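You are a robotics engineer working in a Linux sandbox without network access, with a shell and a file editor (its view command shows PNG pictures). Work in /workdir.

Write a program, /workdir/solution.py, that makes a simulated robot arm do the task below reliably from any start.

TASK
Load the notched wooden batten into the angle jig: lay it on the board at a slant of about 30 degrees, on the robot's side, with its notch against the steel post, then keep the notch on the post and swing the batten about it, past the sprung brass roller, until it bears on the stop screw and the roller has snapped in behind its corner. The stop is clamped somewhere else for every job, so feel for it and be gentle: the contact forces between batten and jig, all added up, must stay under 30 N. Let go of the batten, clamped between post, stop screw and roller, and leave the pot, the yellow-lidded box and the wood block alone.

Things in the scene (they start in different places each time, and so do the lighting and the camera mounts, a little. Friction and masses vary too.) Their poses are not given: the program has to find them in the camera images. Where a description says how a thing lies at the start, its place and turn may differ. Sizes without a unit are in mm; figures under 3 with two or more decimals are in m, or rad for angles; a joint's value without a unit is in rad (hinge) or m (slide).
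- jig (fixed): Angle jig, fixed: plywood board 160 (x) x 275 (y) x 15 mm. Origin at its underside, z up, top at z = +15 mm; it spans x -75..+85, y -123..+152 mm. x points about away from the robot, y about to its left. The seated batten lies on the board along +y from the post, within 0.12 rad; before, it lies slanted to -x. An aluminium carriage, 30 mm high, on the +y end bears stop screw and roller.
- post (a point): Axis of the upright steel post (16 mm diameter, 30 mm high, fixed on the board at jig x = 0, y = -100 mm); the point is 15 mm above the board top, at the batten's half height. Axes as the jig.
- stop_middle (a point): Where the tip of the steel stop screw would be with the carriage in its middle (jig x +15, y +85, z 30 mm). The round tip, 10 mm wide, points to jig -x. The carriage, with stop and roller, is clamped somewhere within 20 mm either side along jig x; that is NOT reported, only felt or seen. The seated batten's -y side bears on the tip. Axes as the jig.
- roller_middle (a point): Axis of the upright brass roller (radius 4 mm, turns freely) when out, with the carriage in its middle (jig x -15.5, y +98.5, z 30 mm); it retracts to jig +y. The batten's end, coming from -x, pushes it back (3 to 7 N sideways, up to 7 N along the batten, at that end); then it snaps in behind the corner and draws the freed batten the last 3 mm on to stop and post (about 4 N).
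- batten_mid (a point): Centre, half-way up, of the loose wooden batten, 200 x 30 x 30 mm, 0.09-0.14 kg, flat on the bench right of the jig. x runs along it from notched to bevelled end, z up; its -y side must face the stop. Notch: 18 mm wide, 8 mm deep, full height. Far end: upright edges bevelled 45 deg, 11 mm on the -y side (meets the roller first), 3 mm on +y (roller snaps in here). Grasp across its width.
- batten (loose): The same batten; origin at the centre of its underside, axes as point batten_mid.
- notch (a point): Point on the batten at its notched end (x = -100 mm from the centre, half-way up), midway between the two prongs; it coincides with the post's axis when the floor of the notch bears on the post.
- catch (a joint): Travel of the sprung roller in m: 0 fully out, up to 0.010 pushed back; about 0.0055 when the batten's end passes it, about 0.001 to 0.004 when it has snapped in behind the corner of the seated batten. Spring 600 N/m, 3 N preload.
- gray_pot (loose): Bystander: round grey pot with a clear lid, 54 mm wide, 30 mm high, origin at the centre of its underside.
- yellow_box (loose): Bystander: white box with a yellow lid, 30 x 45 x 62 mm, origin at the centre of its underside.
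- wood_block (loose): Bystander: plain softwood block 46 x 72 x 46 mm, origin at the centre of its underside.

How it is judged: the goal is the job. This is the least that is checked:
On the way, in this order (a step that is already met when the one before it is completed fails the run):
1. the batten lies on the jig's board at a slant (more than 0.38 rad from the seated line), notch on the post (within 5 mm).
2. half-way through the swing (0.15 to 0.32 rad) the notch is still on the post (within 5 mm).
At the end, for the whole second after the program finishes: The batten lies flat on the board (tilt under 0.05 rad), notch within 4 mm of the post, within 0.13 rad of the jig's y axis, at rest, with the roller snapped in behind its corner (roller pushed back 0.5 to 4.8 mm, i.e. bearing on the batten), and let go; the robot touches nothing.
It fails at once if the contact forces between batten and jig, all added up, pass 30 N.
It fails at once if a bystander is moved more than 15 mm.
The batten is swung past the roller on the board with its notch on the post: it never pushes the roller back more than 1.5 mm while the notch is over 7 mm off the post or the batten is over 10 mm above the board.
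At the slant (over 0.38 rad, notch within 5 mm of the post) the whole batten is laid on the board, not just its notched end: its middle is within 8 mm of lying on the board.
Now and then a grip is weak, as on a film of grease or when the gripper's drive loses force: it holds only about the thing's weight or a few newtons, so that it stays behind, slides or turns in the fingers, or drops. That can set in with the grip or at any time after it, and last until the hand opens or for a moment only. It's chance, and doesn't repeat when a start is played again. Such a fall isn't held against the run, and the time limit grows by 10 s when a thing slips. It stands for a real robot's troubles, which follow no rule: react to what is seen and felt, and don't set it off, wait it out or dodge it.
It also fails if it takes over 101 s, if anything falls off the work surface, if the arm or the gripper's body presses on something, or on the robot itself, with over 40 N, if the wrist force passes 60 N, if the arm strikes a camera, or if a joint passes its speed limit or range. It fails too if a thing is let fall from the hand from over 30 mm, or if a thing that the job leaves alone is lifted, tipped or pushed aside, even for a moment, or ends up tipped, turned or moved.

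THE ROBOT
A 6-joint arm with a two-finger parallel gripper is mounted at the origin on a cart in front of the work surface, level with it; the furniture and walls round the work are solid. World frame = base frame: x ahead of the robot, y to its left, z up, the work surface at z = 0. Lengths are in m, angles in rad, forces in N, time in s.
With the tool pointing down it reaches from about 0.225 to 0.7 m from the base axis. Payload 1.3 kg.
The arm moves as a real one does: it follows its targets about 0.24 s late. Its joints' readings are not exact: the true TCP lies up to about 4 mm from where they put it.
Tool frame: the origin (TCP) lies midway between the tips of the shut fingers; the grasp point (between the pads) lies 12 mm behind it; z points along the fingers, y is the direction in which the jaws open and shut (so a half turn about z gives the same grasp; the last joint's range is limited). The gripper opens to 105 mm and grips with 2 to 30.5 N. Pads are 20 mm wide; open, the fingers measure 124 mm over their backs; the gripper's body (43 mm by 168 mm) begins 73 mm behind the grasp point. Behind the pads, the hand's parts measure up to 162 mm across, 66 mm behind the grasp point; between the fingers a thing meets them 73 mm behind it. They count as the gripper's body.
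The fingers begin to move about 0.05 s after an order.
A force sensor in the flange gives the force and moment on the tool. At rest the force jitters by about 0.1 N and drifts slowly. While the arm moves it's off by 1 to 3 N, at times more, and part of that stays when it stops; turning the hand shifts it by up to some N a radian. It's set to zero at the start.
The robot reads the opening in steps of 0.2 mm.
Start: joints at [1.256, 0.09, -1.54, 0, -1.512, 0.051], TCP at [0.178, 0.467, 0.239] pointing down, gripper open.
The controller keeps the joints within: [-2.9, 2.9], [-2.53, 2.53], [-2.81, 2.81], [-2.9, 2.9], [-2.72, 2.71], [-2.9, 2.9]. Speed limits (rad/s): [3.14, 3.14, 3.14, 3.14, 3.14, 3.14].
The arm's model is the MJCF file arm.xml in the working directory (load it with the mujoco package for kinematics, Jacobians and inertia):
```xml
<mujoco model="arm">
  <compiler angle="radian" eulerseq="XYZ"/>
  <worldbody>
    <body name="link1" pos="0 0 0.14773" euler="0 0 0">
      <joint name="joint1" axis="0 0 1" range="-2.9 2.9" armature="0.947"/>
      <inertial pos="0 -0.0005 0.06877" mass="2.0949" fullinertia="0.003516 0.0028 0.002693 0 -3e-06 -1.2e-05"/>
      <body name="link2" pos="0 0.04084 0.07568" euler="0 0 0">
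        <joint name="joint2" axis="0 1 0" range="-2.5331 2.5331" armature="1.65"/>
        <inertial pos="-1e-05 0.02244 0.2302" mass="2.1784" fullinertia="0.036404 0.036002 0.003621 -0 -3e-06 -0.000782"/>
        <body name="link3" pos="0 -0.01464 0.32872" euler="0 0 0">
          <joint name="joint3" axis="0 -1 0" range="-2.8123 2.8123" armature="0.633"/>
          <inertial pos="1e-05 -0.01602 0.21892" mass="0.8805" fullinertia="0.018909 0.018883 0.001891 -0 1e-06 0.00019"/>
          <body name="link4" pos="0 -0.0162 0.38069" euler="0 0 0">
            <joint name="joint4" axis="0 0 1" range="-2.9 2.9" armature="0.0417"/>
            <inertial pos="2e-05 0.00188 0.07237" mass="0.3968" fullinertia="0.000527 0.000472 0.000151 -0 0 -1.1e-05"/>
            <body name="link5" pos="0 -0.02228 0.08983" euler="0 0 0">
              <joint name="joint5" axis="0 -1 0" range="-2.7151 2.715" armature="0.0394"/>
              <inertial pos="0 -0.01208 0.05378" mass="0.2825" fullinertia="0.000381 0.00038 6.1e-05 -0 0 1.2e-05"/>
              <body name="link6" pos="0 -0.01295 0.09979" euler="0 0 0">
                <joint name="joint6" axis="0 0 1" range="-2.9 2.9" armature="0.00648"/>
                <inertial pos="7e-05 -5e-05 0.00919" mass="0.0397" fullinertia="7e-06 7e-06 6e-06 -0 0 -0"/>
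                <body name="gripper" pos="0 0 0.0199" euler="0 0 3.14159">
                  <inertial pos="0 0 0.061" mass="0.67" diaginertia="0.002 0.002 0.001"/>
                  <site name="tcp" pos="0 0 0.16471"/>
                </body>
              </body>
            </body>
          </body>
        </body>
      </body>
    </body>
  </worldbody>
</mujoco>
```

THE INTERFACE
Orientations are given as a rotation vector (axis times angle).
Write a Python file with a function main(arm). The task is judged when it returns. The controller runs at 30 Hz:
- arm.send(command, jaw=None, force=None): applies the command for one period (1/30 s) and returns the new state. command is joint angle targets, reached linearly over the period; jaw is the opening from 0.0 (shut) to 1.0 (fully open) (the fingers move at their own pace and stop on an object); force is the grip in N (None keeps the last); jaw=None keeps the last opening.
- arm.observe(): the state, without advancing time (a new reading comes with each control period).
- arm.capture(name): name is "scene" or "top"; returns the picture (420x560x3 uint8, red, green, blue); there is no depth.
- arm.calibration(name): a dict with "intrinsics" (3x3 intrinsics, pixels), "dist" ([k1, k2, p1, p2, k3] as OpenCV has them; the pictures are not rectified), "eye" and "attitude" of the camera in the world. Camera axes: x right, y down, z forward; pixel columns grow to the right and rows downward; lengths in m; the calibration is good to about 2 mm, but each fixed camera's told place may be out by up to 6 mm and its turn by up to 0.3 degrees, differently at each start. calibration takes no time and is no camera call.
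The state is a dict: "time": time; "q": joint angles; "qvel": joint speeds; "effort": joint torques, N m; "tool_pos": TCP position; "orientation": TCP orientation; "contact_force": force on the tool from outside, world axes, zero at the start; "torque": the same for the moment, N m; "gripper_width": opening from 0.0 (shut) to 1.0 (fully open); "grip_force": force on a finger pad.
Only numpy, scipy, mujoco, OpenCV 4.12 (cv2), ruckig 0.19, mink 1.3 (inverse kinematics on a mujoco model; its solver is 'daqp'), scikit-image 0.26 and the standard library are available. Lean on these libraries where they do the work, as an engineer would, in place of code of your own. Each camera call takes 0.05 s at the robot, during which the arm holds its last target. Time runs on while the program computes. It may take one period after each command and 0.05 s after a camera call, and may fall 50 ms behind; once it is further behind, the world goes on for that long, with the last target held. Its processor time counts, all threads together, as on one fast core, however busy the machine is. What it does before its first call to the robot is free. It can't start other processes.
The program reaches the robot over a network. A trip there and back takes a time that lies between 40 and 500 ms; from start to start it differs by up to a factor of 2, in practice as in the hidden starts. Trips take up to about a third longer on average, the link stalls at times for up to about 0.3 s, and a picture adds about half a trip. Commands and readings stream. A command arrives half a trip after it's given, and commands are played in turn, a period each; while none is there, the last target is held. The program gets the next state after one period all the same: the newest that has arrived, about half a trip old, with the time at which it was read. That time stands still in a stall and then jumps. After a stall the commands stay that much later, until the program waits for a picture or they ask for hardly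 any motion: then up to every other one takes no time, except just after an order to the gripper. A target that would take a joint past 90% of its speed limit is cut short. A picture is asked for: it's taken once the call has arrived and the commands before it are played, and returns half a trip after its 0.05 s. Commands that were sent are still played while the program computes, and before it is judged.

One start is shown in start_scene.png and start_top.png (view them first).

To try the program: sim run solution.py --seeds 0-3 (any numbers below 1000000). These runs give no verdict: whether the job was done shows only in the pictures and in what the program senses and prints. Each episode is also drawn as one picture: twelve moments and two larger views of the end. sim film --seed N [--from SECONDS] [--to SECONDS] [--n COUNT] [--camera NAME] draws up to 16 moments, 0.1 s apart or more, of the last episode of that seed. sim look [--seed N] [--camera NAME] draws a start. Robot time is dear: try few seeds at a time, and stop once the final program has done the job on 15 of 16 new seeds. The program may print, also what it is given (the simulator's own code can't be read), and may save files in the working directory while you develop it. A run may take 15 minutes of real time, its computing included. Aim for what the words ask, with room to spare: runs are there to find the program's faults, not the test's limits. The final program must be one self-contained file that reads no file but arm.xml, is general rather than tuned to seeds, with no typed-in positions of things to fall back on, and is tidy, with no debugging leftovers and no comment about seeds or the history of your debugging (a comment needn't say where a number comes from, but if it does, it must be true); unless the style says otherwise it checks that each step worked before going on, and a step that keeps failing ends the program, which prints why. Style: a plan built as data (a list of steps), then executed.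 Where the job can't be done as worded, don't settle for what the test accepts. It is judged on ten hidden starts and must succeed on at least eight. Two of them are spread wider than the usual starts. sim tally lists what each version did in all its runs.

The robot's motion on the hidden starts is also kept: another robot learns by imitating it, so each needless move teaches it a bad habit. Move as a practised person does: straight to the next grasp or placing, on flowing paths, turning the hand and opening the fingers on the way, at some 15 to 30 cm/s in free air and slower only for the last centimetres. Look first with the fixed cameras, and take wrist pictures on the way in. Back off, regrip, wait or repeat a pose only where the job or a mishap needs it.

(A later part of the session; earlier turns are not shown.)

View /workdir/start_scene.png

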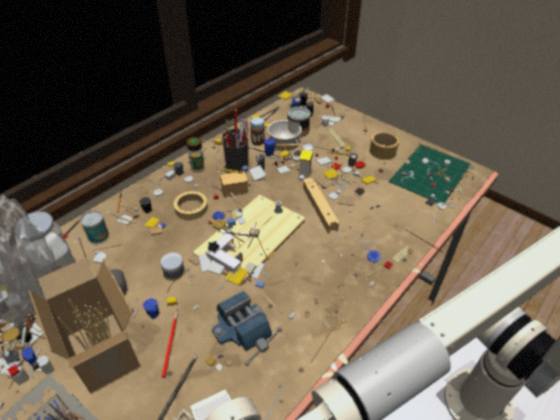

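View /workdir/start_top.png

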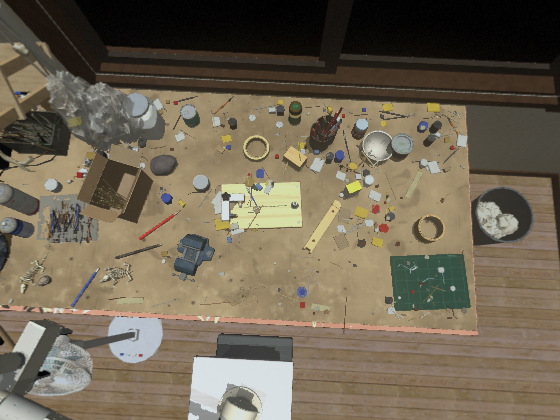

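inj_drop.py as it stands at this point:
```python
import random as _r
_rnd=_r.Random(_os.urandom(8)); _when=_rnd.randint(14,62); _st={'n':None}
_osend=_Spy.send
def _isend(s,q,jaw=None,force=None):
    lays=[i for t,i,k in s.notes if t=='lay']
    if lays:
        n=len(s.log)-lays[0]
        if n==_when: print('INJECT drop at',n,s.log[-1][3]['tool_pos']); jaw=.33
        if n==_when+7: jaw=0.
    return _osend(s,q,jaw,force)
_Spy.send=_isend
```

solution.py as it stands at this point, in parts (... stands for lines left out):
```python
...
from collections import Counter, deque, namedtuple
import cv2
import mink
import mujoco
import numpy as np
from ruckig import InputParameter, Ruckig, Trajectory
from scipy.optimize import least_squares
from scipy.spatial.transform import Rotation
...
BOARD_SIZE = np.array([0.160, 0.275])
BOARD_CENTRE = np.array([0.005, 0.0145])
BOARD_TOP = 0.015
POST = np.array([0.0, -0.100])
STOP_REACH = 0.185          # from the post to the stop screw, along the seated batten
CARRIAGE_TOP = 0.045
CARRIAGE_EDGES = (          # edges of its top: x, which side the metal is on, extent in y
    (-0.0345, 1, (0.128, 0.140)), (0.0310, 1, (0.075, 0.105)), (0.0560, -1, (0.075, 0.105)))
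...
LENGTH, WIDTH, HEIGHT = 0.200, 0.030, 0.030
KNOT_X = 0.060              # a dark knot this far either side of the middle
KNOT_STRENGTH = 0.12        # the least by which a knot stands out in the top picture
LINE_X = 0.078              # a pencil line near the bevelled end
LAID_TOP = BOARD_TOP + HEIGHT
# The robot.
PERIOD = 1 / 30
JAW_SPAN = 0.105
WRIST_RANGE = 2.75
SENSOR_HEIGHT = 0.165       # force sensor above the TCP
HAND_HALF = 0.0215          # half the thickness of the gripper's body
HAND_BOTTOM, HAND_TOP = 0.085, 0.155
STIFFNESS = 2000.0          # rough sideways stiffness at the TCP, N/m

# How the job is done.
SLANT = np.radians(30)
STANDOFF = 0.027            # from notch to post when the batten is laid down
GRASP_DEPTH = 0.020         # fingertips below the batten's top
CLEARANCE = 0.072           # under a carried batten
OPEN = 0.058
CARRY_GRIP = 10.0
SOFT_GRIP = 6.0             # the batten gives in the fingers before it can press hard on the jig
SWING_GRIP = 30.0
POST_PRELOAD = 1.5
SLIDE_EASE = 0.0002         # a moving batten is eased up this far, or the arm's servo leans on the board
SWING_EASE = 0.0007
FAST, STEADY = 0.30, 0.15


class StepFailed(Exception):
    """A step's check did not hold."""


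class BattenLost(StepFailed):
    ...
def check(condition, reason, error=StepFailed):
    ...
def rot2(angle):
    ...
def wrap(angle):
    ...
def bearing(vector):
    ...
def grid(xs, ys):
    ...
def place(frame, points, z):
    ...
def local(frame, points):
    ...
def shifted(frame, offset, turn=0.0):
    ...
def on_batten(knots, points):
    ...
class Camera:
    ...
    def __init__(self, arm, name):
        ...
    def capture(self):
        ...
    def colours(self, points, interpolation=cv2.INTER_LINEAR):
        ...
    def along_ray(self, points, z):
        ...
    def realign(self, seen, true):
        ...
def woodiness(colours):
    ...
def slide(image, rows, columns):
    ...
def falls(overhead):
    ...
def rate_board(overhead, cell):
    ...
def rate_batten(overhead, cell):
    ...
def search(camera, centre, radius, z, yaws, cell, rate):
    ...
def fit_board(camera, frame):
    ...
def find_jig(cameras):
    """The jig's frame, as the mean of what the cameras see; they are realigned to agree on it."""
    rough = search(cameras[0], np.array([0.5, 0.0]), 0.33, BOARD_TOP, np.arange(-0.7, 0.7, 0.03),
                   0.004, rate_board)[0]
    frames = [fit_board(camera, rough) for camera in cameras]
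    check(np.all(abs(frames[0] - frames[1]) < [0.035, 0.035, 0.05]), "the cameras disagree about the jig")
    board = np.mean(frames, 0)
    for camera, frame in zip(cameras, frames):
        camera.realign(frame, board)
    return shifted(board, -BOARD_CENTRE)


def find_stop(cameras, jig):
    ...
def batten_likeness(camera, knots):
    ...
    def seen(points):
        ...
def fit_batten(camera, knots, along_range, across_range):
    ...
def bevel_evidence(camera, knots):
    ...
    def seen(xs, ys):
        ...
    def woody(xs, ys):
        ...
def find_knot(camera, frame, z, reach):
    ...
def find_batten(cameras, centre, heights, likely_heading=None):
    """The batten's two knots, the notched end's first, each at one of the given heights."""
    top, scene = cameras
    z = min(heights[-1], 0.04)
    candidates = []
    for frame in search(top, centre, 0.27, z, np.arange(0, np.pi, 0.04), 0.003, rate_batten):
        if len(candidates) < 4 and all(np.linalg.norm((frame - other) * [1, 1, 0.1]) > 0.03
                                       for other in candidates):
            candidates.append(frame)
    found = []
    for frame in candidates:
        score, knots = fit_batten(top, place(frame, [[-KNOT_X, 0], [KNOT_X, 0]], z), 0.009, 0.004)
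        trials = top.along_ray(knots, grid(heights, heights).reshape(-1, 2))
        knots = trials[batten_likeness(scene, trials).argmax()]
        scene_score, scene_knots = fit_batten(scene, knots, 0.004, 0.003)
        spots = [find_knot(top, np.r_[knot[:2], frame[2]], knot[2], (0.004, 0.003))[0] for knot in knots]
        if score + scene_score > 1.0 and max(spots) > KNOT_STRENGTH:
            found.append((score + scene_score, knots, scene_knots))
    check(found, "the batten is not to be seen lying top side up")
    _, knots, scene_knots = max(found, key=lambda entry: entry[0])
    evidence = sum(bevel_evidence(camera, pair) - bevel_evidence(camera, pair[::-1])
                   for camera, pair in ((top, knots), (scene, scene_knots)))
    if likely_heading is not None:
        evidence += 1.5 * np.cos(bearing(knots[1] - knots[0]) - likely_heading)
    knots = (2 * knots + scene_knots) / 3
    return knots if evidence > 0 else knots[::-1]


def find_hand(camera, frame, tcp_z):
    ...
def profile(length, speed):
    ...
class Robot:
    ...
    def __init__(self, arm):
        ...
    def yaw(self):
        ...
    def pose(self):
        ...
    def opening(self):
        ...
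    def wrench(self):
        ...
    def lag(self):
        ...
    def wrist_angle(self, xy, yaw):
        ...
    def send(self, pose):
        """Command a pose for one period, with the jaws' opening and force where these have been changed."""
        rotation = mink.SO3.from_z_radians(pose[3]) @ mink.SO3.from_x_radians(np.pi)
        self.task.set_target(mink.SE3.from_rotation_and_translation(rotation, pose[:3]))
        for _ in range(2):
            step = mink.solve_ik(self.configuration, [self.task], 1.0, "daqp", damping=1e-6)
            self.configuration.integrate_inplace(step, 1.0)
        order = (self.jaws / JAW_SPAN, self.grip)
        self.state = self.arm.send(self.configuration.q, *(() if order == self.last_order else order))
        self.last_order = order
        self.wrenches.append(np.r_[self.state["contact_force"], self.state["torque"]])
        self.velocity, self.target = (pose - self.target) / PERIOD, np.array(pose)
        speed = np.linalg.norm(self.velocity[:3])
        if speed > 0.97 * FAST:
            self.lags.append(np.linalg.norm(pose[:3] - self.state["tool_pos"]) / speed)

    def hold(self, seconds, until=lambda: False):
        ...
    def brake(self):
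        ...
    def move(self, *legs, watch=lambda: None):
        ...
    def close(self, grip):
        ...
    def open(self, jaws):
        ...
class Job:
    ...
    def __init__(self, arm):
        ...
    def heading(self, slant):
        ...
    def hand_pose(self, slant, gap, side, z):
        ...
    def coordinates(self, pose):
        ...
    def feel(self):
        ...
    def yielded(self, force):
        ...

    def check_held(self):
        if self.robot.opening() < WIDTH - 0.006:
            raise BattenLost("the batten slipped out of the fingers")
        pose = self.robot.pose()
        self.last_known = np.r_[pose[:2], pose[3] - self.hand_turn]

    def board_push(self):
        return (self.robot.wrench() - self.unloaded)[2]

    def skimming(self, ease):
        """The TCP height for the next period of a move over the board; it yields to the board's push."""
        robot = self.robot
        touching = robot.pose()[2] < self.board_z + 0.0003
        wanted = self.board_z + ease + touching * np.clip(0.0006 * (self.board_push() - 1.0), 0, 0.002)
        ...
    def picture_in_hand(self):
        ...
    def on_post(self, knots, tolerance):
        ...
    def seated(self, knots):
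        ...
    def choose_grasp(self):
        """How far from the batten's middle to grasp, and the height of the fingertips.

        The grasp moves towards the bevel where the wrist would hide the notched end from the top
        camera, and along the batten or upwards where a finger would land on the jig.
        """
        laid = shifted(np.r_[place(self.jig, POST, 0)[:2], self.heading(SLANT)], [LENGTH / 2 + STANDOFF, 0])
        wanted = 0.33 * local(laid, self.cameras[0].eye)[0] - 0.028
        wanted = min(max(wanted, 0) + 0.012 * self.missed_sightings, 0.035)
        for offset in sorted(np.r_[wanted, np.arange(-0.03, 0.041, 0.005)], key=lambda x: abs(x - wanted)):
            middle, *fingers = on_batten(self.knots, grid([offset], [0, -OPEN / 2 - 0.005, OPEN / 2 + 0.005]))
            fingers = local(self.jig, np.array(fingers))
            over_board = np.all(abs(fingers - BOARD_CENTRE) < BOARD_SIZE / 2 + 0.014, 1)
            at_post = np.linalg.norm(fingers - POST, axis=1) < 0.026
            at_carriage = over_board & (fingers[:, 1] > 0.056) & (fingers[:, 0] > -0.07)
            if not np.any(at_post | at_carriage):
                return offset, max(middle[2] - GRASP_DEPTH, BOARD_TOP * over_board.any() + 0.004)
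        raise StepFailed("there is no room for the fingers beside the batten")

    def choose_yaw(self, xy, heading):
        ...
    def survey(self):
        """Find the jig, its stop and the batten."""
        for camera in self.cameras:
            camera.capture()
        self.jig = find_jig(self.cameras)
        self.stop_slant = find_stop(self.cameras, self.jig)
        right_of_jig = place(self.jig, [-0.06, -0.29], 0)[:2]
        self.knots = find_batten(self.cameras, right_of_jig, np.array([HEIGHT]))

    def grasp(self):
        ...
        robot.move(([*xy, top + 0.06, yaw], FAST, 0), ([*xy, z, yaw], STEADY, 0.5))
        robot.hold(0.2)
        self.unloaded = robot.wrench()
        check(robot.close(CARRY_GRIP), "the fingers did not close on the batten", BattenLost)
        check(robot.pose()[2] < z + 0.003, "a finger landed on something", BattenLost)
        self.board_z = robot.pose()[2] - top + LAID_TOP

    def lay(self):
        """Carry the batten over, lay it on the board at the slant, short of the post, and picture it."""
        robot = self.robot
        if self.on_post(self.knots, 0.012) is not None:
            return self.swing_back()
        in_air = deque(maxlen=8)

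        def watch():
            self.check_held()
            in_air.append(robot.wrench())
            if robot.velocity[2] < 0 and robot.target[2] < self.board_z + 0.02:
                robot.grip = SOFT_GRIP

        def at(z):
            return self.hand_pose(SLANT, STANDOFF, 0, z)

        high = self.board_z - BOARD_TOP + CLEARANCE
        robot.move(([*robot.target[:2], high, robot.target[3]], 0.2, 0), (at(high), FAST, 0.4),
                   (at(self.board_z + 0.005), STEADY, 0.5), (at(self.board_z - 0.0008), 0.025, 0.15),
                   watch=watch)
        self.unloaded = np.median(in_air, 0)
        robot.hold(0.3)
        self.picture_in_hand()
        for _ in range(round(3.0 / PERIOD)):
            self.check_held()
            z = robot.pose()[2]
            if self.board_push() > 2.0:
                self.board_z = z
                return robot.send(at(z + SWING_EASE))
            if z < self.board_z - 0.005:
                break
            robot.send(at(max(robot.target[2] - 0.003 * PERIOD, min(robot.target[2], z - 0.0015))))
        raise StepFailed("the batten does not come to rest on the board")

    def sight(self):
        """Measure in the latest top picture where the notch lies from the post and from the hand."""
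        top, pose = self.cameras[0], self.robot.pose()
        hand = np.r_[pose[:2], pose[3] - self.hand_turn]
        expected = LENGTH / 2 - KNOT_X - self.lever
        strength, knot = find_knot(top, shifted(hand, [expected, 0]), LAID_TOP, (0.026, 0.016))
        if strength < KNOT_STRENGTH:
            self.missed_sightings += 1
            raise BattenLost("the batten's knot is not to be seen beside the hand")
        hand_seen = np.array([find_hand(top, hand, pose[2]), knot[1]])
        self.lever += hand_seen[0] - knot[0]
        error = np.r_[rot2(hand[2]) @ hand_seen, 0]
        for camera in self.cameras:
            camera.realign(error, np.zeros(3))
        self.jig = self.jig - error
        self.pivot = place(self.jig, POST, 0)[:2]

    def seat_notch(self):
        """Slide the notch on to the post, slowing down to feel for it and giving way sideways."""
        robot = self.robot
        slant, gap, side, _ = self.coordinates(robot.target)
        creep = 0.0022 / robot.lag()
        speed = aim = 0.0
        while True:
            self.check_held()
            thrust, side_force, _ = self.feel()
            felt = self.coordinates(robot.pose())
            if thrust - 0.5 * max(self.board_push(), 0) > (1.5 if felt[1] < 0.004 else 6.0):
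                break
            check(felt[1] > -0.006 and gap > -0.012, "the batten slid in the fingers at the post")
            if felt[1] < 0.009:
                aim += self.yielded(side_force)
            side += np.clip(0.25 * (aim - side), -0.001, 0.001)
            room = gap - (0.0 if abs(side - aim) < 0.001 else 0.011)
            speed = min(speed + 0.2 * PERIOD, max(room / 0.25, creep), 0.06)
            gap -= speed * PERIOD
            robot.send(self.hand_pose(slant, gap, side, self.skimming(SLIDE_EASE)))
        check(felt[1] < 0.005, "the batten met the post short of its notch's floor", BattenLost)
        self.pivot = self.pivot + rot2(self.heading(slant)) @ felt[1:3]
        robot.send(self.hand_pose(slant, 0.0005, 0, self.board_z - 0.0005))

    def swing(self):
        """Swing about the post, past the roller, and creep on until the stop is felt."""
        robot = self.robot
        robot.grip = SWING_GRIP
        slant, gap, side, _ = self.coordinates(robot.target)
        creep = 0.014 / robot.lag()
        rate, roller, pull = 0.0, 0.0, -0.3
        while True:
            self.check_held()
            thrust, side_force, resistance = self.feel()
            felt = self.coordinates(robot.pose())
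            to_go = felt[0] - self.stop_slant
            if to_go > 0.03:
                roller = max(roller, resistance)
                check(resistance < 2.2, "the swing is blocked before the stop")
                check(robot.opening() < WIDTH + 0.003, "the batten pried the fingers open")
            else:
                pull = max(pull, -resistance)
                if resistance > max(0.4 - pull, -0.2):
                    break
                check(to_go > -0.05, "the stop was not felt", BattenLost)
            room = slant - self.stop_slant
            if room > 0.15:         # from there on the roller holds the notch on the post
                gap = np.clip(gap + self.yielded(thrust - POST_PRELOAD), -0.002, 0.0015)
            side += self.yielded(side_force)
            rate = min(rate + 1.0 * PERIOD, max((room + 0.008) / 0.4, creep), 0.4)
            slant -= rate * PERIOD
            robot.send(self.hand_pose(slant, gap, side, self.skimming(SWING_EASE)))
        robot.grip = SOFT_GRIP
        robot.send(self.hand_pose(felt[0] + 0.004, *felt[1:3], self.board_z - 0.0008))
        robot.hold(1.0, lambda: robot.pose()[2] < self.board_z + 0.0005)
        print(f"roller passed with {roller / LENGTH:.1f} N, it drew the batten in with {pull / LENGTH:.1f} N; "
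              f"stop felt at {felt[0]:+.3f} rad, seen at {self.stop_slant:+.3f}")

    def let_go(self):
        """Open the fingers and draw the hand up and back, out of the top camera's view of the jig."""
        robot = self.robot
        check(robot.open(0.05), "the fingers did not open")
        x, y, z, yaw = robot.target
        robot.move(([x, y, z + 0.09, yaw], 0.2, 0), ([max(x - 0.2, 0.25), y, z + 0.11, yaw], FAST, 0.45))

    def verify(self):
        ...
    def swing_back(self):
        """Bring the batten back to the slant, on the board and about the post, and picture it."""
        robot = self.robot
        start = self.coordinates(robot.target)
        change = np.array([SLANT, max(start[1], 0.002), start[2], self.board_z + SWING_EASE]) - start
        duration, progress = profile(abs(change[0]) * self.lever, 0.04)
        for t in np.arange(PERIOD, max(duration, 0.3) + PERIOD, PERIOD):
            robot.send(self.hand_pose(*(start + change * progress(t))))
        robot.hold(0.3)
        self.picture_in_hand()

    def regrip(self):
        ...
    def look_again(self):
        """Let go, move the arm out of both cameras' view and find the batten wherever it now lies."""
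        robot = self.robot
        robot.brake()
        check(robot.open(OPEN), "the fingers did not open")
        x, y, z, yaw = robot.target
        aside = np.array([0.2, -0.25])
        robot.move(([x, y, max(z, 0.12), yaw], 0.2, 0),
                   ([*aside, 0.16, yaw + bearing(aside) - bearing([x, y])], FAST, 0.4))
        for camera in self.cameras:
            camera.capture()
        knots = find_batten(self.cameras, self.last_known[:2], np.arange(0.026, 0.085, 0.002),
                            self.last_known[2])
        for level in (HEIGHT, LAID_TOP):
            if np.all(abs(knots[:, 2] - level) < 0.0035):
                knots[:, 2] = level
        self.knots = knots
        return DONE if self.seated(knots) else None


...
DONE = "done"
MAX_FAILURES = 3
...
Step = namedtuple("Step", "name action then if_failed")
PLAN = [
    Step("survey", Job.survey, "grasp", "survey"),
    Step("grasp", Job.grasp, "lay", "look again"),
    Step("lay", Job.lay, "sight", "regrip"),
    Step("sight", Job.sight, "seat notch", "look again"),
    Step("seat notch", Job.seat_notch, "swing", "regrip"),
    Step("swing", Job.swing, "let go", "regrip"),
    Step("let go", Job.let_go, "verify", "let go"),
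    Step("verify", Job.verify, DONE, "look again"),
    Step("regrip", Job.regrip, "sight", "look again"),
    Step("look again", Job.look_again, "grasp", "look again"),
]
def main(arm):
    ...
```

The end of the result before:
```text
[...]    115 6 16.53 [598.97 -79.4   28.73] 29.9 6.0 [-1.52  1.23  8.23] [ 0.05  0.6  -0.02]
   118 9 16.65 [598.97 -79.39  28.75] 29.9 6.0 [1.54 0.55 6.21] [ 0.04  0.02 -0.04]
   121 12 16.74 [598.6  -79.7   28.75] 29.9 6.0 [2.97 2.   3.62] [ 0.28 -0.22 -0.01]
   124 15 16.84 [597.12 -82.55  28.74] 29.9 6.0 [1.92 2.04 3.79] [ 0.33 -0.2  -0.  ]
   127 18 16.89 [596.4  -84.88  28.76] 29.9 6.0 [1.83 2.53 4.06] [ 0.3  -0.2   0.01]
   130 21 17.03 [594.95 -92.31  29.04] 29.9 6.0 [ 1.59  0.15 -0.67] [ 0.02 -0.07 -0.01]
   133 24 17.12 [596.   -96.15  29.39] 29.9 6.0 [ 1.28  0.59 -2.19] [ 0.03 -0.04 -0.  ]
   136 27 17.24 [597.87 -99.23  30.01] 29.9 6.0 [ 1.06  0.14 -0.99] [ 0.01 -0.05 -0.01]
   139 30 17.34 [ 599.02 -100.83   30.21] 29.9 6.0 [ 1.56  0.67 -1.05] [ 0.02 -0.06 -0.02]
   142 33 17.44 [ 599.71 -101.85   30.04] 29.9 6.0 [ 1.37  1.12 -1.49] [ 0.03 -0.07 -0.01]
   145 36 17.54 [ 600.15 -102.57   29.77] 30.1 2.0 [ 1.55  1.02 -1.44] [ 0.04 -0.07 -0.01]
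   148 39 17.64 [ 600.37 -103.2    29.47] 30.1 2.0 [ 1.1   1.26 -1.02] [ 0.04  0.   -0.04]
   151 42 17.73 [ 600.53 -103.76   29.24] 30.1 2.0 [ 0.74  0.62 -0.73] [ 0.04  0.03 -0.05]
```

```bash
cd /workdir; cat solution.py devlog.py > dev.py; sim run dev.py --seeds 43,47 | grep -v drawn | tee out.txt;  python summ.py $(grep -o '[0-9]\{4\}\.[0-9]*\.pkl' out.txt); sed 's/_rnd.randint(14,62)/10/; s/_when+7/_when+18/' inj_drop.py > inj_stay.py; cat solution.py devlog.py inj_stay.py > dev.py; sim run dev.py --seeds 43,47 | grep -v drawn | tee out.txt;  python summ.py $(grep -o '[0-9]\{4\}\.[0-9]*\.pkl' out.txt)
```

```text
seed 43: ran (19.07 s, 0.26 s of it while the program computed)
  peaks (forces smoothed over 0.04 s; joint_speed as a share of its limit): {'wrist_N': 8.06, 'joint_speed': 0.36}
  printed:
    roller passed with 5.2 N, it drew the batten in with 3.8 N; stop felt at -0.032 rad, seen at -0.024
    the batten is seated
    log data/r_1799218972.711.pkl
seed 47: ran (18.92 s, 0.25 s of it while the program computed)
  peaks (forces smoothed over 0.04 s; joint_speed as a share of its limit): {'wrist_N': 8.09, 'joint_speed': 0.4}
  printed:
    roller passed with 5.4 N, it drew the batten in with 3.5 N; stop felt at -0.112 rad, seen at -0.108
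    the batten is seated
    log data/r_1799218973.931.pkl
2 run
8972.711.pkl lag 0.43 {'post': 13, 'roller': 20, 'stop': 13, 'rest': 14} {'dz': -0.2, 'gap': -0.0, 'side': -0.0, 'hmax': 1.9, 'gmax': 0.2, 'minh': 0.1, 'endh': 0.7}
8973.931.pkl lag 0.36 {'post': 12, 'roller': 20, 'stop': 15, 'rest': 13} {'dz': 0.0, 'gap': -0.0, 'side': -0.0, 'hmax': 2.3, 'gmax': 0.9, 'minh': 0.1, 'endh': 0.7}
seed 43: ran (26.54 s, 0.47 s of it while the program computed)
  peaks (forces smoothed over 0.04 s; joint_speed as a share of its limit): {'wrist_N': 8.33, 'joint_speed': 0.37}
  printed:
    INJECT drop at 10 [ 0.52   -0.3604  0.0107]
    lay: the batten slipped out of the fingers
    roller passed with 4.7 N, it drew the batten in with 3.6 N; stop felt at -0.029 rad, seen at -0.024
    the batten is seated
    log data/r_1799218997.060.pkl
seed 47: ran (26.42 s, 0.47 s of it while the program computed)
  peaks (forces smoothed over 0.04 s; joint_speed as a share of its limit): {'wrist_N': 8.39, 'joint_speed': 0.4}
  printed:
    INJECT drop at 10 [ 0.4905 -0.3253  0.0102]
    lay: the batten slipped out of the fingers
    roller passed with 5.9 N, it drew the batten in with 3.3 N; stop felt at -0.109 rad, seen at -0.108
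    the batten is seated
    log data/r_1799218999.131.pkl
2 run
8997.060.pkl lag 0.36 {'post': 13, 'roller': 18, 'stop': 18, 'rest': 17} {'dz': -0.2, 'gap': -0.0, 'side': -0.0, 'hmax': 1.9, 'gmax': 0.4, 'minh': 0.1, 'endh': 0.8}
8999.131.pkl lag 0.37 {'post': 12, 'roller': 20, 'stop': 16, 'rest': 16} {'dz': 0.0, 'gap': -0.0, 'side': -0.0, 'hmax': 2.1, 'gmax': 0.7, 'minh': 0.1, 'endh': 0.4}
```

```bash
cd /workdir; python - <<'E'
exec(open('ed.py').read())
rep("np.array([0.5, 0.0]), 0.33, BOARD_TOP","WORK_CENTRE, 0.33, BOARD_TOP")
rep("STIFFNESS = 2000.0 ","WORK_CENTRE = np.array([0.52, 0.0])     # middle of the area searched for the jig\nASIDE = np.array([0.2, -0.25])          # here the hand hides none of the bench from the cameras\nSTIFFNESS = 2000.0 ")
rep("        aside = np.array([0.2, -0.25])\n","")
rep("([*aside, 0.16, yaw + bearing(aside)","([*ASIDE, 0.16, yaw + bearing(ASIDE)")
rep("centre, 0.27, z,","centre, 0.32, z,")
rep("len(candidates) < 4","len(candidates) < 6")
rep("[-0.06, -0.29]","[-0.09, -0.29]")
rep("self.missed_sightings, 0.035)","self.missed_sightings, 0.038)")
rep("creep = 0.014 / robot.lag()","creep = 0.0013 / self.lever / robot.lag()")
rep("felt[0] + 0.004","felt[0] + 0.006")
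between("    def lay(self)","    def sight(self",'''    def lay(self):
        """Carry the batten over, lay it on the board at the slant, short of the post, and picture it."""
        robot = self.robot
        if self.on_post(self.knots, 0.012) is not None:     # lifting it here could drag it past the roller
            self.swing_back()
            self.picture_in_hand()
            return
        in_air = deque(maxlen=8)

        def watch():
            self.check_held()
            in_air.append(robot.wrench())
            if robot.velocity[2] < 0 and robot.target[2] < self.board_z + 0.02:
                robot.grip = SOFT_GRIP

        def at(z):
            return self.hand_pose(SLANT, STANDOFF, 0, z)

        high = self.board_z - BOARD_TOP + CLEARANCE
        robot.move(([*robot.target[:2], high, robot.target[3]], STEADY, 0), (at(high), FAST, 0.4),
                   (at(self.board_z + 0.005), STEADY, 0.42), (at(self.board_z - 0.0008), 0.025, 0.15),
                   watch=watch)
        self.unloaded = np.median(in_air, 0)
        robot.hold(0.3)
        self.picture_in_hand()
        deadline = robot.state["time"] + 3.0
        while self.board_push() < 2.0:
            self.check_held()
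            z = robot.pose()[2]
            check(z > self.board_z - 0.005 and robot.state["time"] < deadline,
                  "the batten does not come to rest on the board")
            sink = 0.003 * PERIOD if z - robot.target[2] < 0.0015 else 0.0
            robot.send(at(robot.target[2] - sink))
        self.board_z = robot.pose()[2]
        robot.send(at(self.board_z + SWING_EASE))

''')
rep("FAST, STEADY = 0.30, 0.15","FAST, STEADY = 0.30, 0.17     # speeds across and up or down")
rep("z + 0.09, yaw], 0.2, 0)","z + 0.09, yaw], STEADY, 0)")
rep("yaw], 0.2, 0),\n","yaw], STEADY, 0),\n")
rep('''about the post, and picture it."""
        robot = self.robot
''','''about the post."""
        robot = self.robot
        robot.grip = SWING_GRIP
''')
rep('''        robot.hold(0.3)
        self.picture_in_hand()

    def regrip''','''        robot.grip = SOFT_GRIP
        robot.hold(0.3)

    def regrip''')
rep("{pull / LENGTH:.1f}","{max(pull, 0) / LENGTH:.1f}")
rep("room = gap - (0.0 if abs(side - aim) < 0.001 else 0.011)","room = gap if abs(side - aim) < 0.001 else gap - 0.011      # line up before the prongs arrive")
rep('''            if thrust - 0.5 * max(self.board_push(), 0) > (1.5 if felt[1] < 0.004 else 6.0):''','''            board_friction = 0.5 * max(self.board_push(), 0)
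            if thrust - board_friction > (1.5 if felt[1] < 0.004 else 6.0):''')
rep('''                pull = max(pull, -resistance)
''','''                pull = max(pull, -resistance)       # the roller snaps in and pulls; then the stop resists
''')
rep('''        """Swing about the post, past the roller, and creep on until the stop is felt."""''','''        """Swing about the post, past the roller, creep on until the stop is felt, and ease off there."""''')
rep('''    def board_push(self):
''','''    def board_push(self):
        """The upward force on the held batten."""
''')
rep('''        """Command a pose for one period, with the jaws' opening and force where these have been changed."""''','''        """Command a pose for one period, and the jaws' opening and force if either has changed."""''')
save()
E
awk 'length>112{print FILENAME": "FNR": "length}' solution.py; sed -n 1,70p solution.py; sed -n '/^class Robot/,$p' solution.py; python -m pyflakes solution.py 2>&1 | head
```

```text
solution.py: 729: 119
"""Load the notched batten into the angle jig.

The fixed cameras find the jig and the batten. The batten is laid on the board at a slant, a short
way from the post, and sighted once more from above, which cancels the errors of the cameras and of
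the arm. The post and the stop are then found by feel. PLAN, at the end, lists the steps.

Units are m, rad, N and s. A plane frame is (x, y, yaw); a hand pose is (x, y, z, yaw).
"""
from collections import Counter, deque, namedtuple

import cv2
import mink
import mujoco
import numpy as np
from ruckig import InputParameter, Ruckig, Trajectory
from scipy.optimize import least_squares
from scipy.spatial.transform import Rotation

cv2.setNumThreads(1)

# The jig, in its own frame, with the carriage in its middle.
BOARD_SIZE = np.array([0.160, 0.275])
BOARD_CENTRE = np.array([0.005, 0.0145])
BOARD_TOP = 0.015
POST = np.array([0.0, -0.100])
STOP_REACH = 0.185          # from the post to the stop screw, along the seated batten
CARRIAGE_TOP = 0.045
CARRIAGE_EDGES = (          # edges of its top: x, which side the metal is on, extent in y
    (-0.0345, 1, (0.128, 0.140)), (0.0310, 1, (0.075, 0.105)), (0.0560, -1, (0.075, 0.105)))

# The batten, in its own frame.
LENGTH, WIDTH, HEIGHT = 0.200, 0.030, 0.030
KNOT_X = 0.060              # a dark knot this far either side of the middle
KNOT_STRENGTH = 0.12        # the least by which a knot stands out in the top picture
LINE_X = 0.078              # a pencil line near the bevelled end
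LAID_TOP = BOARD_TOP + HEIGHT

# The robot.
PERIOD = 1 / 30
JAW_SPAN = 0.105
WRIST_RANGE = 2.75
SENSOR_HEIGHT = 0.165       # force sensor above the TCP
HAND_HALF = 0.0215          # half the thickness of the gripper's body
HAND_BOTTOM, HAND_TOP = 0.085, 0.155
WORK_CENTRE = np.array([0.52, 0.0])     # middle of the area searched for the jig
ASIDE = np.array([0.2, -0.25])          # here the hand hides none of the bench from the cameras
STIFFNESS = 2000.0          # rough sideways stiffness at the TCP, N/m

# How the job is done.
SLANT = np.radians(30)
STANDOFF = 0.027            # from notch to post when the batten is laid down
GRASP_DEPTH = 0.020         # fingertips below the batten's top
CLEARANCE = 0.072           # under a carried batten
OPEN = 0.058
CARRY_GRIP = 10.0
SOFT_GRIP = 6.0             # the batten gives in the fingers before it can press hard on the jig
SWING_GRIP = 30.0
POST_PRELOAD = 1.5
SLIDE_EASE = 0.0002         # a moving batten is eased up this far, or the arm's servo leans on the board
SWING_EASE = 0.0007
FAST, STEADY = 0.30, 0.17     # speeds across and up or down


class StepFailed(Exception):
    """A step's check did not hold."""


class BattenLost(StepFailed):
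    """The batten is not in the hand, or not where it should be."""

class Robot:
    """The arm with its hand pointing down, commanded in hand poses."""

    def __init__(self, arm):
        self.configuration = mink.Configuration(mujoco.MjModel.from_xml_path("arm.xml"))
        self.task = mink.FrameTask("tcp", "site", position_cost=1.0, orientation_cost=1.0)
        self.arm = arm
        self.state = arm.observe()
        self.configuration.update(self.state["q"])
        self.target = np.r_[self.state["tool_pos"], self.yaw()]
        self.velocity = np.zeros(4)
        self.jaws, self.grip = self.opening(), CARRY_GRIP
        self.last_order = None
        self.wrenches = deque(maxlen=4)
        self.lags = deque([0.6], maxlen=60)

    def yaw(self):
        return bearing(Rotation.from_rotvec(self.state["orientation"]).apply([1, 0, 0]))

    def pose(self):
        return np.r_[self.state["tool_pos"], self.target[3] + wrap(self.yaw() - self.target[3])]

    def opening(self):
        return self.state["gripper_width"] * JAW_SPAN

    def wrench(self):
        """Force and moment at the flange, lightly smoothed."""
        return np.mean(self.wrenches, 0)

    def lag(self):
        """Time from giving a target to reading that the arm is there."""
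        return np.median(self.lags)

    def wrist_angle(self, xy, yaw):
        """The last joint's angle, near enough, with the hand at xy."""
        return self.configuration.q[5] + bearing(xy) - bearing(self.target) - (yaw - self.target[3])

    def send(self, pose):
        """Command a pose for one period, and the jaws' opening and force if either has changed."""
        rotation = mink.SO3.from_z_radians(pose[3]) @ mink.SO3.from_x_radians(np.pi)
        self.task.set_target(mink.SE3.from_rotation_and_translation(rotation, pose[:3]))
        for _ in range(2):
            step = mink.solve_ik(self.configuration, [self.task], 1.0, "daqp", damping=1e-6)
            self.configuration.integrate_inplace(step, 1.0)
        order = (self.jaws / JAW_SPAN, self.grip)
        self.state = self.arm.send(self.configuration.q, *(() if order == self.last_order else order))
        self.last_order = order
        self.wrenches.append(np.r_[self.state["contact_force"], self.state["torque"]])
        self.velocity, self.target = (pose - self.target) / PERIOD, np.array(pose)
        speed = np.linalg.norm(self.velocity[:3])
        if speed > 0.97 * FAST:
            self.lags.append(np.linalg.norm(pose[:3] - self.state["tool_pos"]) / speed)

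    def hold(self, seconds, until=lambda: False):
        """Stay put for a time, or until a condition holds; returns whether it did."""
        for _ in range(round(seconds / PERIOD)):
            if until():
                return True
            self.send(self.target)
        return until()

    def brake(self):
        velocity = self.velocity
        for share in np.linspace(1, 0, 10)[1:]:
            self.send(self.target + share * velocity * PERIOD)

    def move(self, *legs, watch=lambda: None):
        """Flow along legs (goal, speed, overlap); each sets off `overlap` s before the last has ended."""
        start, previous, end, moves = self.target, self.target, 0.0, []
        for goal, speed, overlap in legs:
            change = np.asarray(goal) - previous
            duration, progress = profile(max(np.linalg.norm(change[:3]), 0.2 * abs(change[3])), speed)
            begin = max(end - overlap, end - duration, 0.0)
            moves.append((begin, progress, change))
            previous, end = np.asarray(goal), begin + duration
        for t in np.arange(PERIOD, end + PERIOD, PERIOD):
            self.send(start + sum(progress(t - begin) * change for begin, progress, change in moves))
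            watch()

    def close(self, grip):
        """Shut the fingers gently; returns whether they hold something as wide as the batten."""
        self.grip = grip
        while self.jaws > 0:
            self.jaws = self.jaws - 0.003 if self.jaws > WIDTH else 0.0
            self.send(self.target)
        self.hold(1.5, lambda: self.state["grip_force"] > 0.8 * grip and self.opening() < WIDTH + 0.0015)
        return abs(self.opening() - WIDTH) < 0.003

    def open(self, jaws):
        """Open the fingers; returns whether they did."""
        self.jaws = jaws
        self.send(self.target)
        return self.hold(2.0, lambda: self.opening() > jaws - 0.006)


# --------------------------------------------------------------------- job

class Job:
    """What is known about the scene and the grasp, and the steps that act on it.

    On the board the batten is steered in post coordinates (slant, gap, side, z): its angle from the
    seated line, the notch's distance from the post along and across the batten, and the TCP's height.
    """

    def __init__(self, arm):
        self.robot = Robot(arm)
        self.cameras = [Camera(arm, "top"), Camera(arm, "scene")]
        self.jig = None             # plane frame
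        self.stop_slant = None      # as seen
        self.knots = None           # of the batten where it was last seen lying
        self.lever = None           # from the notch to the TCP
        self.hand_turn = None       # hand yaw less the batten's heading
        self.board_z = None         # TCP height at which the held batten rests on the board
        self.pivot = None           # the post's axis
        self.unloaded = None        # wrench with the batten in the air
        self.last_known = None      # plane frame of the batten when the hand last had it
        self.missed_sightings = 0

    # Post coordinates and contact forces.

    def heading(self, slant):
        return self.jig[2] + np.pi / 2 + slant

    def hand_pose(self, slant, gap, side, z):
        heading = self.heading(slant)
        return np.r_[self.pivot + rot2(heading) @ [self.lever + gap, side], z, heading + self.hand_turn]

    def coordinates(self, pose):
        heading = pose[3] - self.hand_turn
        along, side = local(np.r_[self.pivot, heading], pose)
        return np.array([heading - self.heading(0), along - self.lever, side, pose[2]])

    def feel(self):
        """Loads on the held batten: thrust from the post, side force at the post, moment against the swing.

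        Level forces are taken from the flange's moment, which drifts far less than its force reading.
        """
        moment = (self.robot.wrench() - self.unloaded)[3:]
        force = np.array([-moment[1], moment[0]]) / SENSOR_HEIGHT
        thrust, side_force = force @ rot2(self.robot.pose()[3] - self.hand_turn)
        resistance = moment[2] + self.lever * side_force
        return thrust, side_force - resistance / LENGTH, resistance

    def yielded(self, force):
        """How far to give way to a force in one period; slow enough for the lag."""
        return force / STIFFNESS * PERIOD / (1.5 * self.robot.lag())

    def check_held(self):
        if self.robot.opening() < WIDTH - 0.006:
            raise BattenLost("the batten slipped out of the fingers")
        pose = self.robot.pose()
        self.last_known = np.r_[pose[:2], pose[3] - self.hand_turn]

    def board_push(self):
        """The upward force on the held batten."""
        return (self.robot.wrench() - self.unloaded)[2]

    def skimming(self, ease):
        """The TCP height for the next period of a move over the board; it yields to the board's push."""
        robot = self.robot
        touching = robot.pose()[2] < self.board_z + 0.0003
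        wanted = self.board_z + ease + touching * np.clip(0.0006 * (self.board_push() - 1.0), 0, 0.002)
        return robot.target[2] + (wanted - robot.target[2]) * PERIOD / 0.3

    def picture_in_hand(self):
        self.cameras[0].capture()
        self.robot.hold(PERIOD)
        self.check_held()

    def on_post(self, knots, tolerance):
        """The slant of a seen batten if it lies on the board with its notch at the post, else None."""
        notch = local(self.jig, on_batten(knots, [-LENGTH / 2, 0])[0])
        slant = wrap(bearing(knots[1] - knots[0]) - self.heading(0))
        flat = np.all(abs(knots[:, 2] - LAID_TOP) < 0.006)
        return slant if flat and np.linalg.norm(notch - POST) < tolerance and abs(slant) < 0.7 else None

    def seated(self, knots):
        slant = self.on_post(knots, 0.006)
        return slant is not None and abs(slant - self.stop_slant) < 0.035

    # Choosing the grasp.

    def choose_grasp(self):
        """How far from the batten's middle to grasp, and the height of the fingertips.

        The grasp moves towards the bevel where the wrist would hide the notched end from the top
        camera, and along the batten or upwards where a finger would land on the jig.
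        """
        laid = shifted(np.r_[place(self.jig, POST, 0)[:2], self.heading(SLANT)], [LENGTH / 2 + STANDOFF, 0])
        wanted = 0.33 * local(laid, self.cameras[0].eye)[0] - 0.028
        wanted = min(max(wanted, 0) + 0.012 * self.missed_sightings, 0.038)
        for offset in sorted(np.r_[wanted, np.arange(-0.03, 0.041, 0.005)], key=lambda x: abs(x - wanted)):
            middle, *fingers = on_batten(self.knots, grid([offset], [0, -OPEN / 2 - 0.005, OPEN / 2 + 0.005]))
            fingers = local(self.jig, np.array(fingers))
            over_board = np.all(abs(fingers - BOARD_CENTRE) < BOARD_SIZE / 2 + 0.014, 1)
            at_post = np.linalg.norm(fingers - POST, axis=1) < 0.026
            at_carriage = over_board & (fingers[:, 1] > 0.056) & (fingers[:, 0] > -0.07)
            if not np.any(at_post | at_carriage):
                return offset, max(middle[2] - GRASP_DEPTH, BOARD_TOP * over_board.any() + 0.004)
        raise StepFailed("there is no room for the fingers beside the batten")

    def choose_yaw(self, xy, heading):
        """The hand's yaw for the grasp and its turn from the batten's heading once that is laid."""
        robot, options = self.robot, []
        post = place(self.jig, POST, 0)[:2]
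        for yaw in heading + np.pi * np.arange(-3, 4):
            for turn in wrap(self.heading(SLANT) - heading) + 2 * np.pi * np.arange(-1, 2):
                wrists = [robot.wrist_angle(xy, yaw), robot.wrist_angle(post, yaw + turn - 0.25),
                          robot.wrist_angle(post, yaw + turn - SLANT - 0.35)]
                if np.max(np.abs(wrists)) < WRIST_RANGE:
                    effort = abs(turn) + 0.3 * abs(yaw - robot.target[3])
                    options.append((effort, yaw, yaw + turn - self.heading(SLANT)))
        check(options, "no grasp keeps the wrist in its range")
        return min(options)[1:]

    # Steps.

    def survey(self):
        """Find the jig, its stop and the batten."""
        for camera in self.cameras:
            camera.capture()
        self.jig = find_jig(self.cameras)
        self.stop_slant = find_stop(self.cameras, self.jig)
        right_of_jig = place(self.jig, [-0.09, -0.29], 0)[:2]
        self.knots = find_batten(self.cameras, right_of_jig, np.array([HEIGHT]))

    def grasp(self):
        """Fly to the batten and take it across its width."""
        robot = self.robot
        offset, z = self.choose_grasp()
        *xy, top = on_batten(self.knots, [offset, 0])[0]
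        heading = bearing(self.knots[1] - self.knots[0])
        yaw, self.hand_turn = self.choose_yaw(xy, heading)
        self.lever, self.pivot = LENGTH / 2 + offset, place(self.jig, POST, 0)[:2]
        self.last_known = np.r_[xy, heading]
        robot.jaws = OPEN
        robot.move(([*xy, top + 0.06, yaw], FAST, 0), ([*xy, z, yaw], STEADY, 0.5))
        robot.hold(0.2)
        self.unloaded = robot.wrench()
        check(robot.close(CARRY_GRIP), "the fingers did not close on the batten", BattenLost)
        check(robot.pose()[2] < z + 0.003, "a finger landed on something", BattenLost)
        self.board_z = robot.pose()[2] - top + LAID_TOP

    def lay(self):
        """Carry the batten over, lay it on the board at the slant, short of the post, and picture it."""
        robot = self.robot
        if self.on_post(self.knots, 0.012) is not None:     # lifting it here could drag it past the roller
            self.swing_back()
            self.picture_in_hand()
            return
        in_air = deque(maxlen=8)

        def watch():
            self.check_held()
            in_air.append(robot.wrench())
            if robot.velocity[2] < 0 and robot.target[2] < self.board_z + 0.02:
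                robot.grip = SOFT_GRIP

        def at(z):
            return self.hand_pose(SLANT, STANDOFF, 0, z)

        high = self.board_z - BOARD_TOP + CLEARANCE
        robot.move(([*robot.target[:2], high, robot.target[3]], STEADY, 0), (at(high), FAST, 0.4),
                   (at(self.board_z + 0.005), STEADY, 0.42), (at(self.board_z - 0.0008), 0.025, 0.15),
                   watch=watch)
        self.unloaded = np.median(in_air, 0)
        robot.hold(0.3)
        self.picture_in_hand()
        deadline = robot.state["time"] + 3.0
        while self.board_push() < 2.0:
            self.check_held()
            z = robot.pose()[2]
            check(z > self.board_z - 0.005 and robot.state["time"] < deadline,
                  "the batten does not come to rest on the board")
            sink = 0.003 * PERIOD if z - robot.target[2] < 0.0015 else 0.0
            robot.send(at(robot.target[2] - sink))
        self.board_z = robot.pose()[2]
        robot.send(at(self.board_z + SWING_EASE))

    def sight(self):
        """Measure in the latest top picture where the notch lies from the post and from the hand."""
        top, pose = self.cameras[0], self.robot.pose()
        hand = np.r_[pose[:2], pose[3] - self.hand_turn]
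        expected = LENGTH / 2 - KNOT_X - self.lever
        strength, knot = find_knot(top, shifted(hand, [expected, 0]), LAID_TOP, (0.026, 0.016))
        if strength < KNOT_STRENGTH:
            self.missed_sightings += 1
            raise BattenLost("the batten's knot is not to be seen beside the hand")
        hand_seen = np.array([find_hand(top, hand, pose[2]), knot[1]])
        self.lever += hand_seen[0] - knot[0]
        error = np.r_[rot2(hand[2]) @ hand_seen, 0]
        for camera in self.cameras:
            camera.realign(error, np.zeros(3))
        self.jig = self.jig - error
        self.pivot = place(self.jig, POST, 0)[:2]

    def seat_notch(self):
        """Slide the notch on to the post, slowing down to feel for it and giving way sideways."""
        robot = self.robot
        slant, gap, side, _ = self.coordinates(robot.target)
        creep = 0.0022 / robot.lag()
        speed = aim = 0.0
        while True:
            self.check_held()
            thrust, side_force, _ = self.feel()
            felt = self.coordinates(robot.pose())
            board_friction = 0.5 * max(self.board_push(), 0)
            if thrust - board_friction > (1.5 if felt[1] < 0.004 else 6.0):
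                break
            check(felt[1] > -0.006 and gap > -0.012, "the batten slid in the fingers at the post")
            if felt[1] < 0.009:
                aim += self.yielded(side_force)
            side += np.clip(0.25 * (aim - side), -0.001, 0.001)
            room = gap if abs(side - aim) < 0.001 else gap - 0.011      # line up before the prongs arrive
            speed = min(speed + 0.2 * PERIOD, max(room / 0.25, creep), 0.06)
            gap -= speed * PERIOD
            robot.send(self.hand_pose(slant, gap, side, self.skimming(SLIDE_EASE)))
        check(felt[1] < 0.005, "the batten met the post short of its notch's floor", BattenLost)
        self.pivot = self.pivot + rot2(self.heading(slant)) @ felt[1:3]
        robot.send(self.hand_pose(slant, 0.0005, 0, self.board_z - 0.0005))

    def swing(self):
        """Swing about the post, past the roller, creep on until the stop is felt, and ease off there."""
        robot = self.robot
        robot.grip = SWING_GRIP
        slant, gap, side, _ = self.coordinates(robot.target)
        creep = 0.0013 / self.lever / robot.lag()
        rate, roller, pull = 0.0, 0.0, -0.3
        while True:
            self.check_held()
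            thrust, side_force, resistance = self.feel()
            felt = self.coordinates(robot.pose())
            to_go = felt[0] - self.stop_slant
            if to_go > 0.03:
                roller = max(roller, resistance)
                check(resistance < 2.2, "the swing is blocked before the stop")
                check(robot.opening() < WIDTH + 0.003, "the batten pried the fingers open")
            else:
                pull = max(pull, -resistance)       # the roller snaps in and pulls; then the stop resists
                if resistance > max(0.4 - pull, -0.2):
                    break
                check(to_go > -0.05, "the stop was not felt", BattenLost)
            room = slant - self.stop_slant
            if room > 0.15:         # from there on the roller holds the notch on the post
                gap = np.clip(gap + self.yielded(thrust - POST_PRELOAD), -0.002, 0.0015)
            side += self.yielded(side_force)
            rate = min(rate + 1.0 * PERIOD, max((room + 0.008) / 0.4, creep), 0.4)
            slant -= rate * PERIOD
            robot.send(self.hand_pose(slant, gap, side, self.skimming(SWING_EASE)))
        robot.grip = SOFT_GRIP
        robot.send(self.hand_pose(felt[0] + 0.006, *felt[1:3], self.board_z - 0.0008))
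        robot.hold(1.0, lambda: robot.pose()[2] < self.board_z + 0.0005)
        print(f"roller passed with {roller / LENGTH:.1f} N, it drew the batten in with {max(pull, 0) / LENGTH:.1f} N; "
              f"stop felt at {felt[0]:+.3f} rad, seen at {self.stop_slant:+.3f}")

    def let_go(self):
        """Open the fingers and draw the hand up and back, out of the top camera's view of the jig."""
        robot = self.robot
        check(robot.open(0.05), "the fingers did not open")
        x, y, z, yaw = robot.target
        robot.move(([x, y, z + 0.09, yaw], STEADY, 0), ([max(x - 0.2, 0.25), y, z + 0.11, yaw], FAST, 0.45))

    def verify(self):
        """See that the batten lies between post and stop."""
        top = self.cameras[0]
        top.capture()
        notch = np.r_[place(self.jig, POST, 0)[:2], self.heading(self.stop_slant)]
        expected = place(notch, [[LENGTH / 2 - KNOT_X, 0], [LENGTH / 2 + KNOT_X, 0]], LAID_TOP)
        score, knots = fit_batten(top, expected, 0.006, 0.006)
        check(score > 0.3 and self.seated(knots), "the batten is not seen seated", BattenLost)

    # Steps that mend a mishap.

    def swing_back(self):
        """Bring the batten back to the slant, on the board and about the post."""
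        robot = self.robot
        robot.grip = SWING_GRIP
        start = self.coordinates(robot.target)
        change = np.array([SLANT, max(start[1], 0.002), start[2], self.board_z + SWING_EASE]) - start
        duration, progress = profile(abs(change[0]) * self.lever, 0.04)
        for t in np.arange(PERIOD, max(duration, 0.3) + PERIOD, PERIOD):
            robot.send(self.hand_pose(*(start + change * progress(t))))
        robot.grip = SOFT_GRIP
        robot.hold(0.3)

    def regrip(self):
        """Take a fresh grip on the batten as it lies on the board, at the slant."""
        robot = self.robot
        robot.brake()
        self.swing_back()
        check(robot.open(0.044), "the fingers did not open")
        check(robot.close(SOFT_GRIP), "the fingers did not close on the batten", BattenLost)
        self.board_z = robot.pose()[2]
        self.picture_in_hand()

    def look_again(self):
        """Let go, move the arm out of both cameras' view and find the batten wherever it now lies."""
        robot = self.robot
        robot.brake()
        check(robot.open(OPEN), "the fingers did not open")
        x, y, z, yaw = robot.target
        robot.move(([x, y, max(z, 0.12), yaw], STEADY, 0),
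                   ([*ASIDE, 0.16, yaw + bearing(ASIDE) - bearing([x, y])], FAST, 0.4))
        for camera in self.cameras:
            camera.capture()
        knots = find_batten(self.cameras, self.last_known[:2], np.arange(0.026, 0.085, 0.002),
                            self.last_known[2])
        for level in (HEIGHT, LAID_TOP):
            if np.all(abs(knots[:, 2] - level) < 0.0035):
                knots[:, 2] = level
        self.knots = knots
        return DONE if self.seated(knots) else None


# -------------------------------------------------------------------- plan

DONE = "done"
MAX_FAILURES = 3

# A step leads to `then`; if its check fails, to `if_failed`, or to "look again" if the batten is lost.
Step = namedtuple("Step", "name action then if_failed")
PLAN = [
    Step("survey", Job.survey, "grasp", "survey"),
    Step("grasp", Job.grasp, "lay", "look again"),
    Step("lay", Job.lay, "sight", "regrip"),
    Step("sight", Job.sight, "seat notch", "look again"),
    Step("seat notch", Job.seat_notch, "swing", "regrip"),
    Step("swing", Job.swing, "let go", "regrip"),
    Step("let go", Job.let_go, "verify", "let go"),
    Step("verify", Job.verify, DONE, "look again"),
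    Step("regrip", Job.regrip, "sight", "look again"),
    Step("look again", Job.look_again, "grasp", "look again"),
]


def main(arm):
    job, steps, failures = Job(arm), {step.name: step for step in PLAN}, Counter()
    name = PLAN[0].name
    while name != DONE:
        step = steps[name]
        try:
            name = step.action(job) or step.then
        except StepFailed as failure:
            failures[step.name] += 1
            print(f"{step.name}: {failure}")
            if failures[step.name] >= MAX_FAILURES:
                print(f"giving up: '{step.name}' failed {MAX_FAILURES} times")
                job.robot.brake()
                return
            name = "look again" if isinstance(failure, BattenLost) else step.if_failed
    print("the batten is seated")
```

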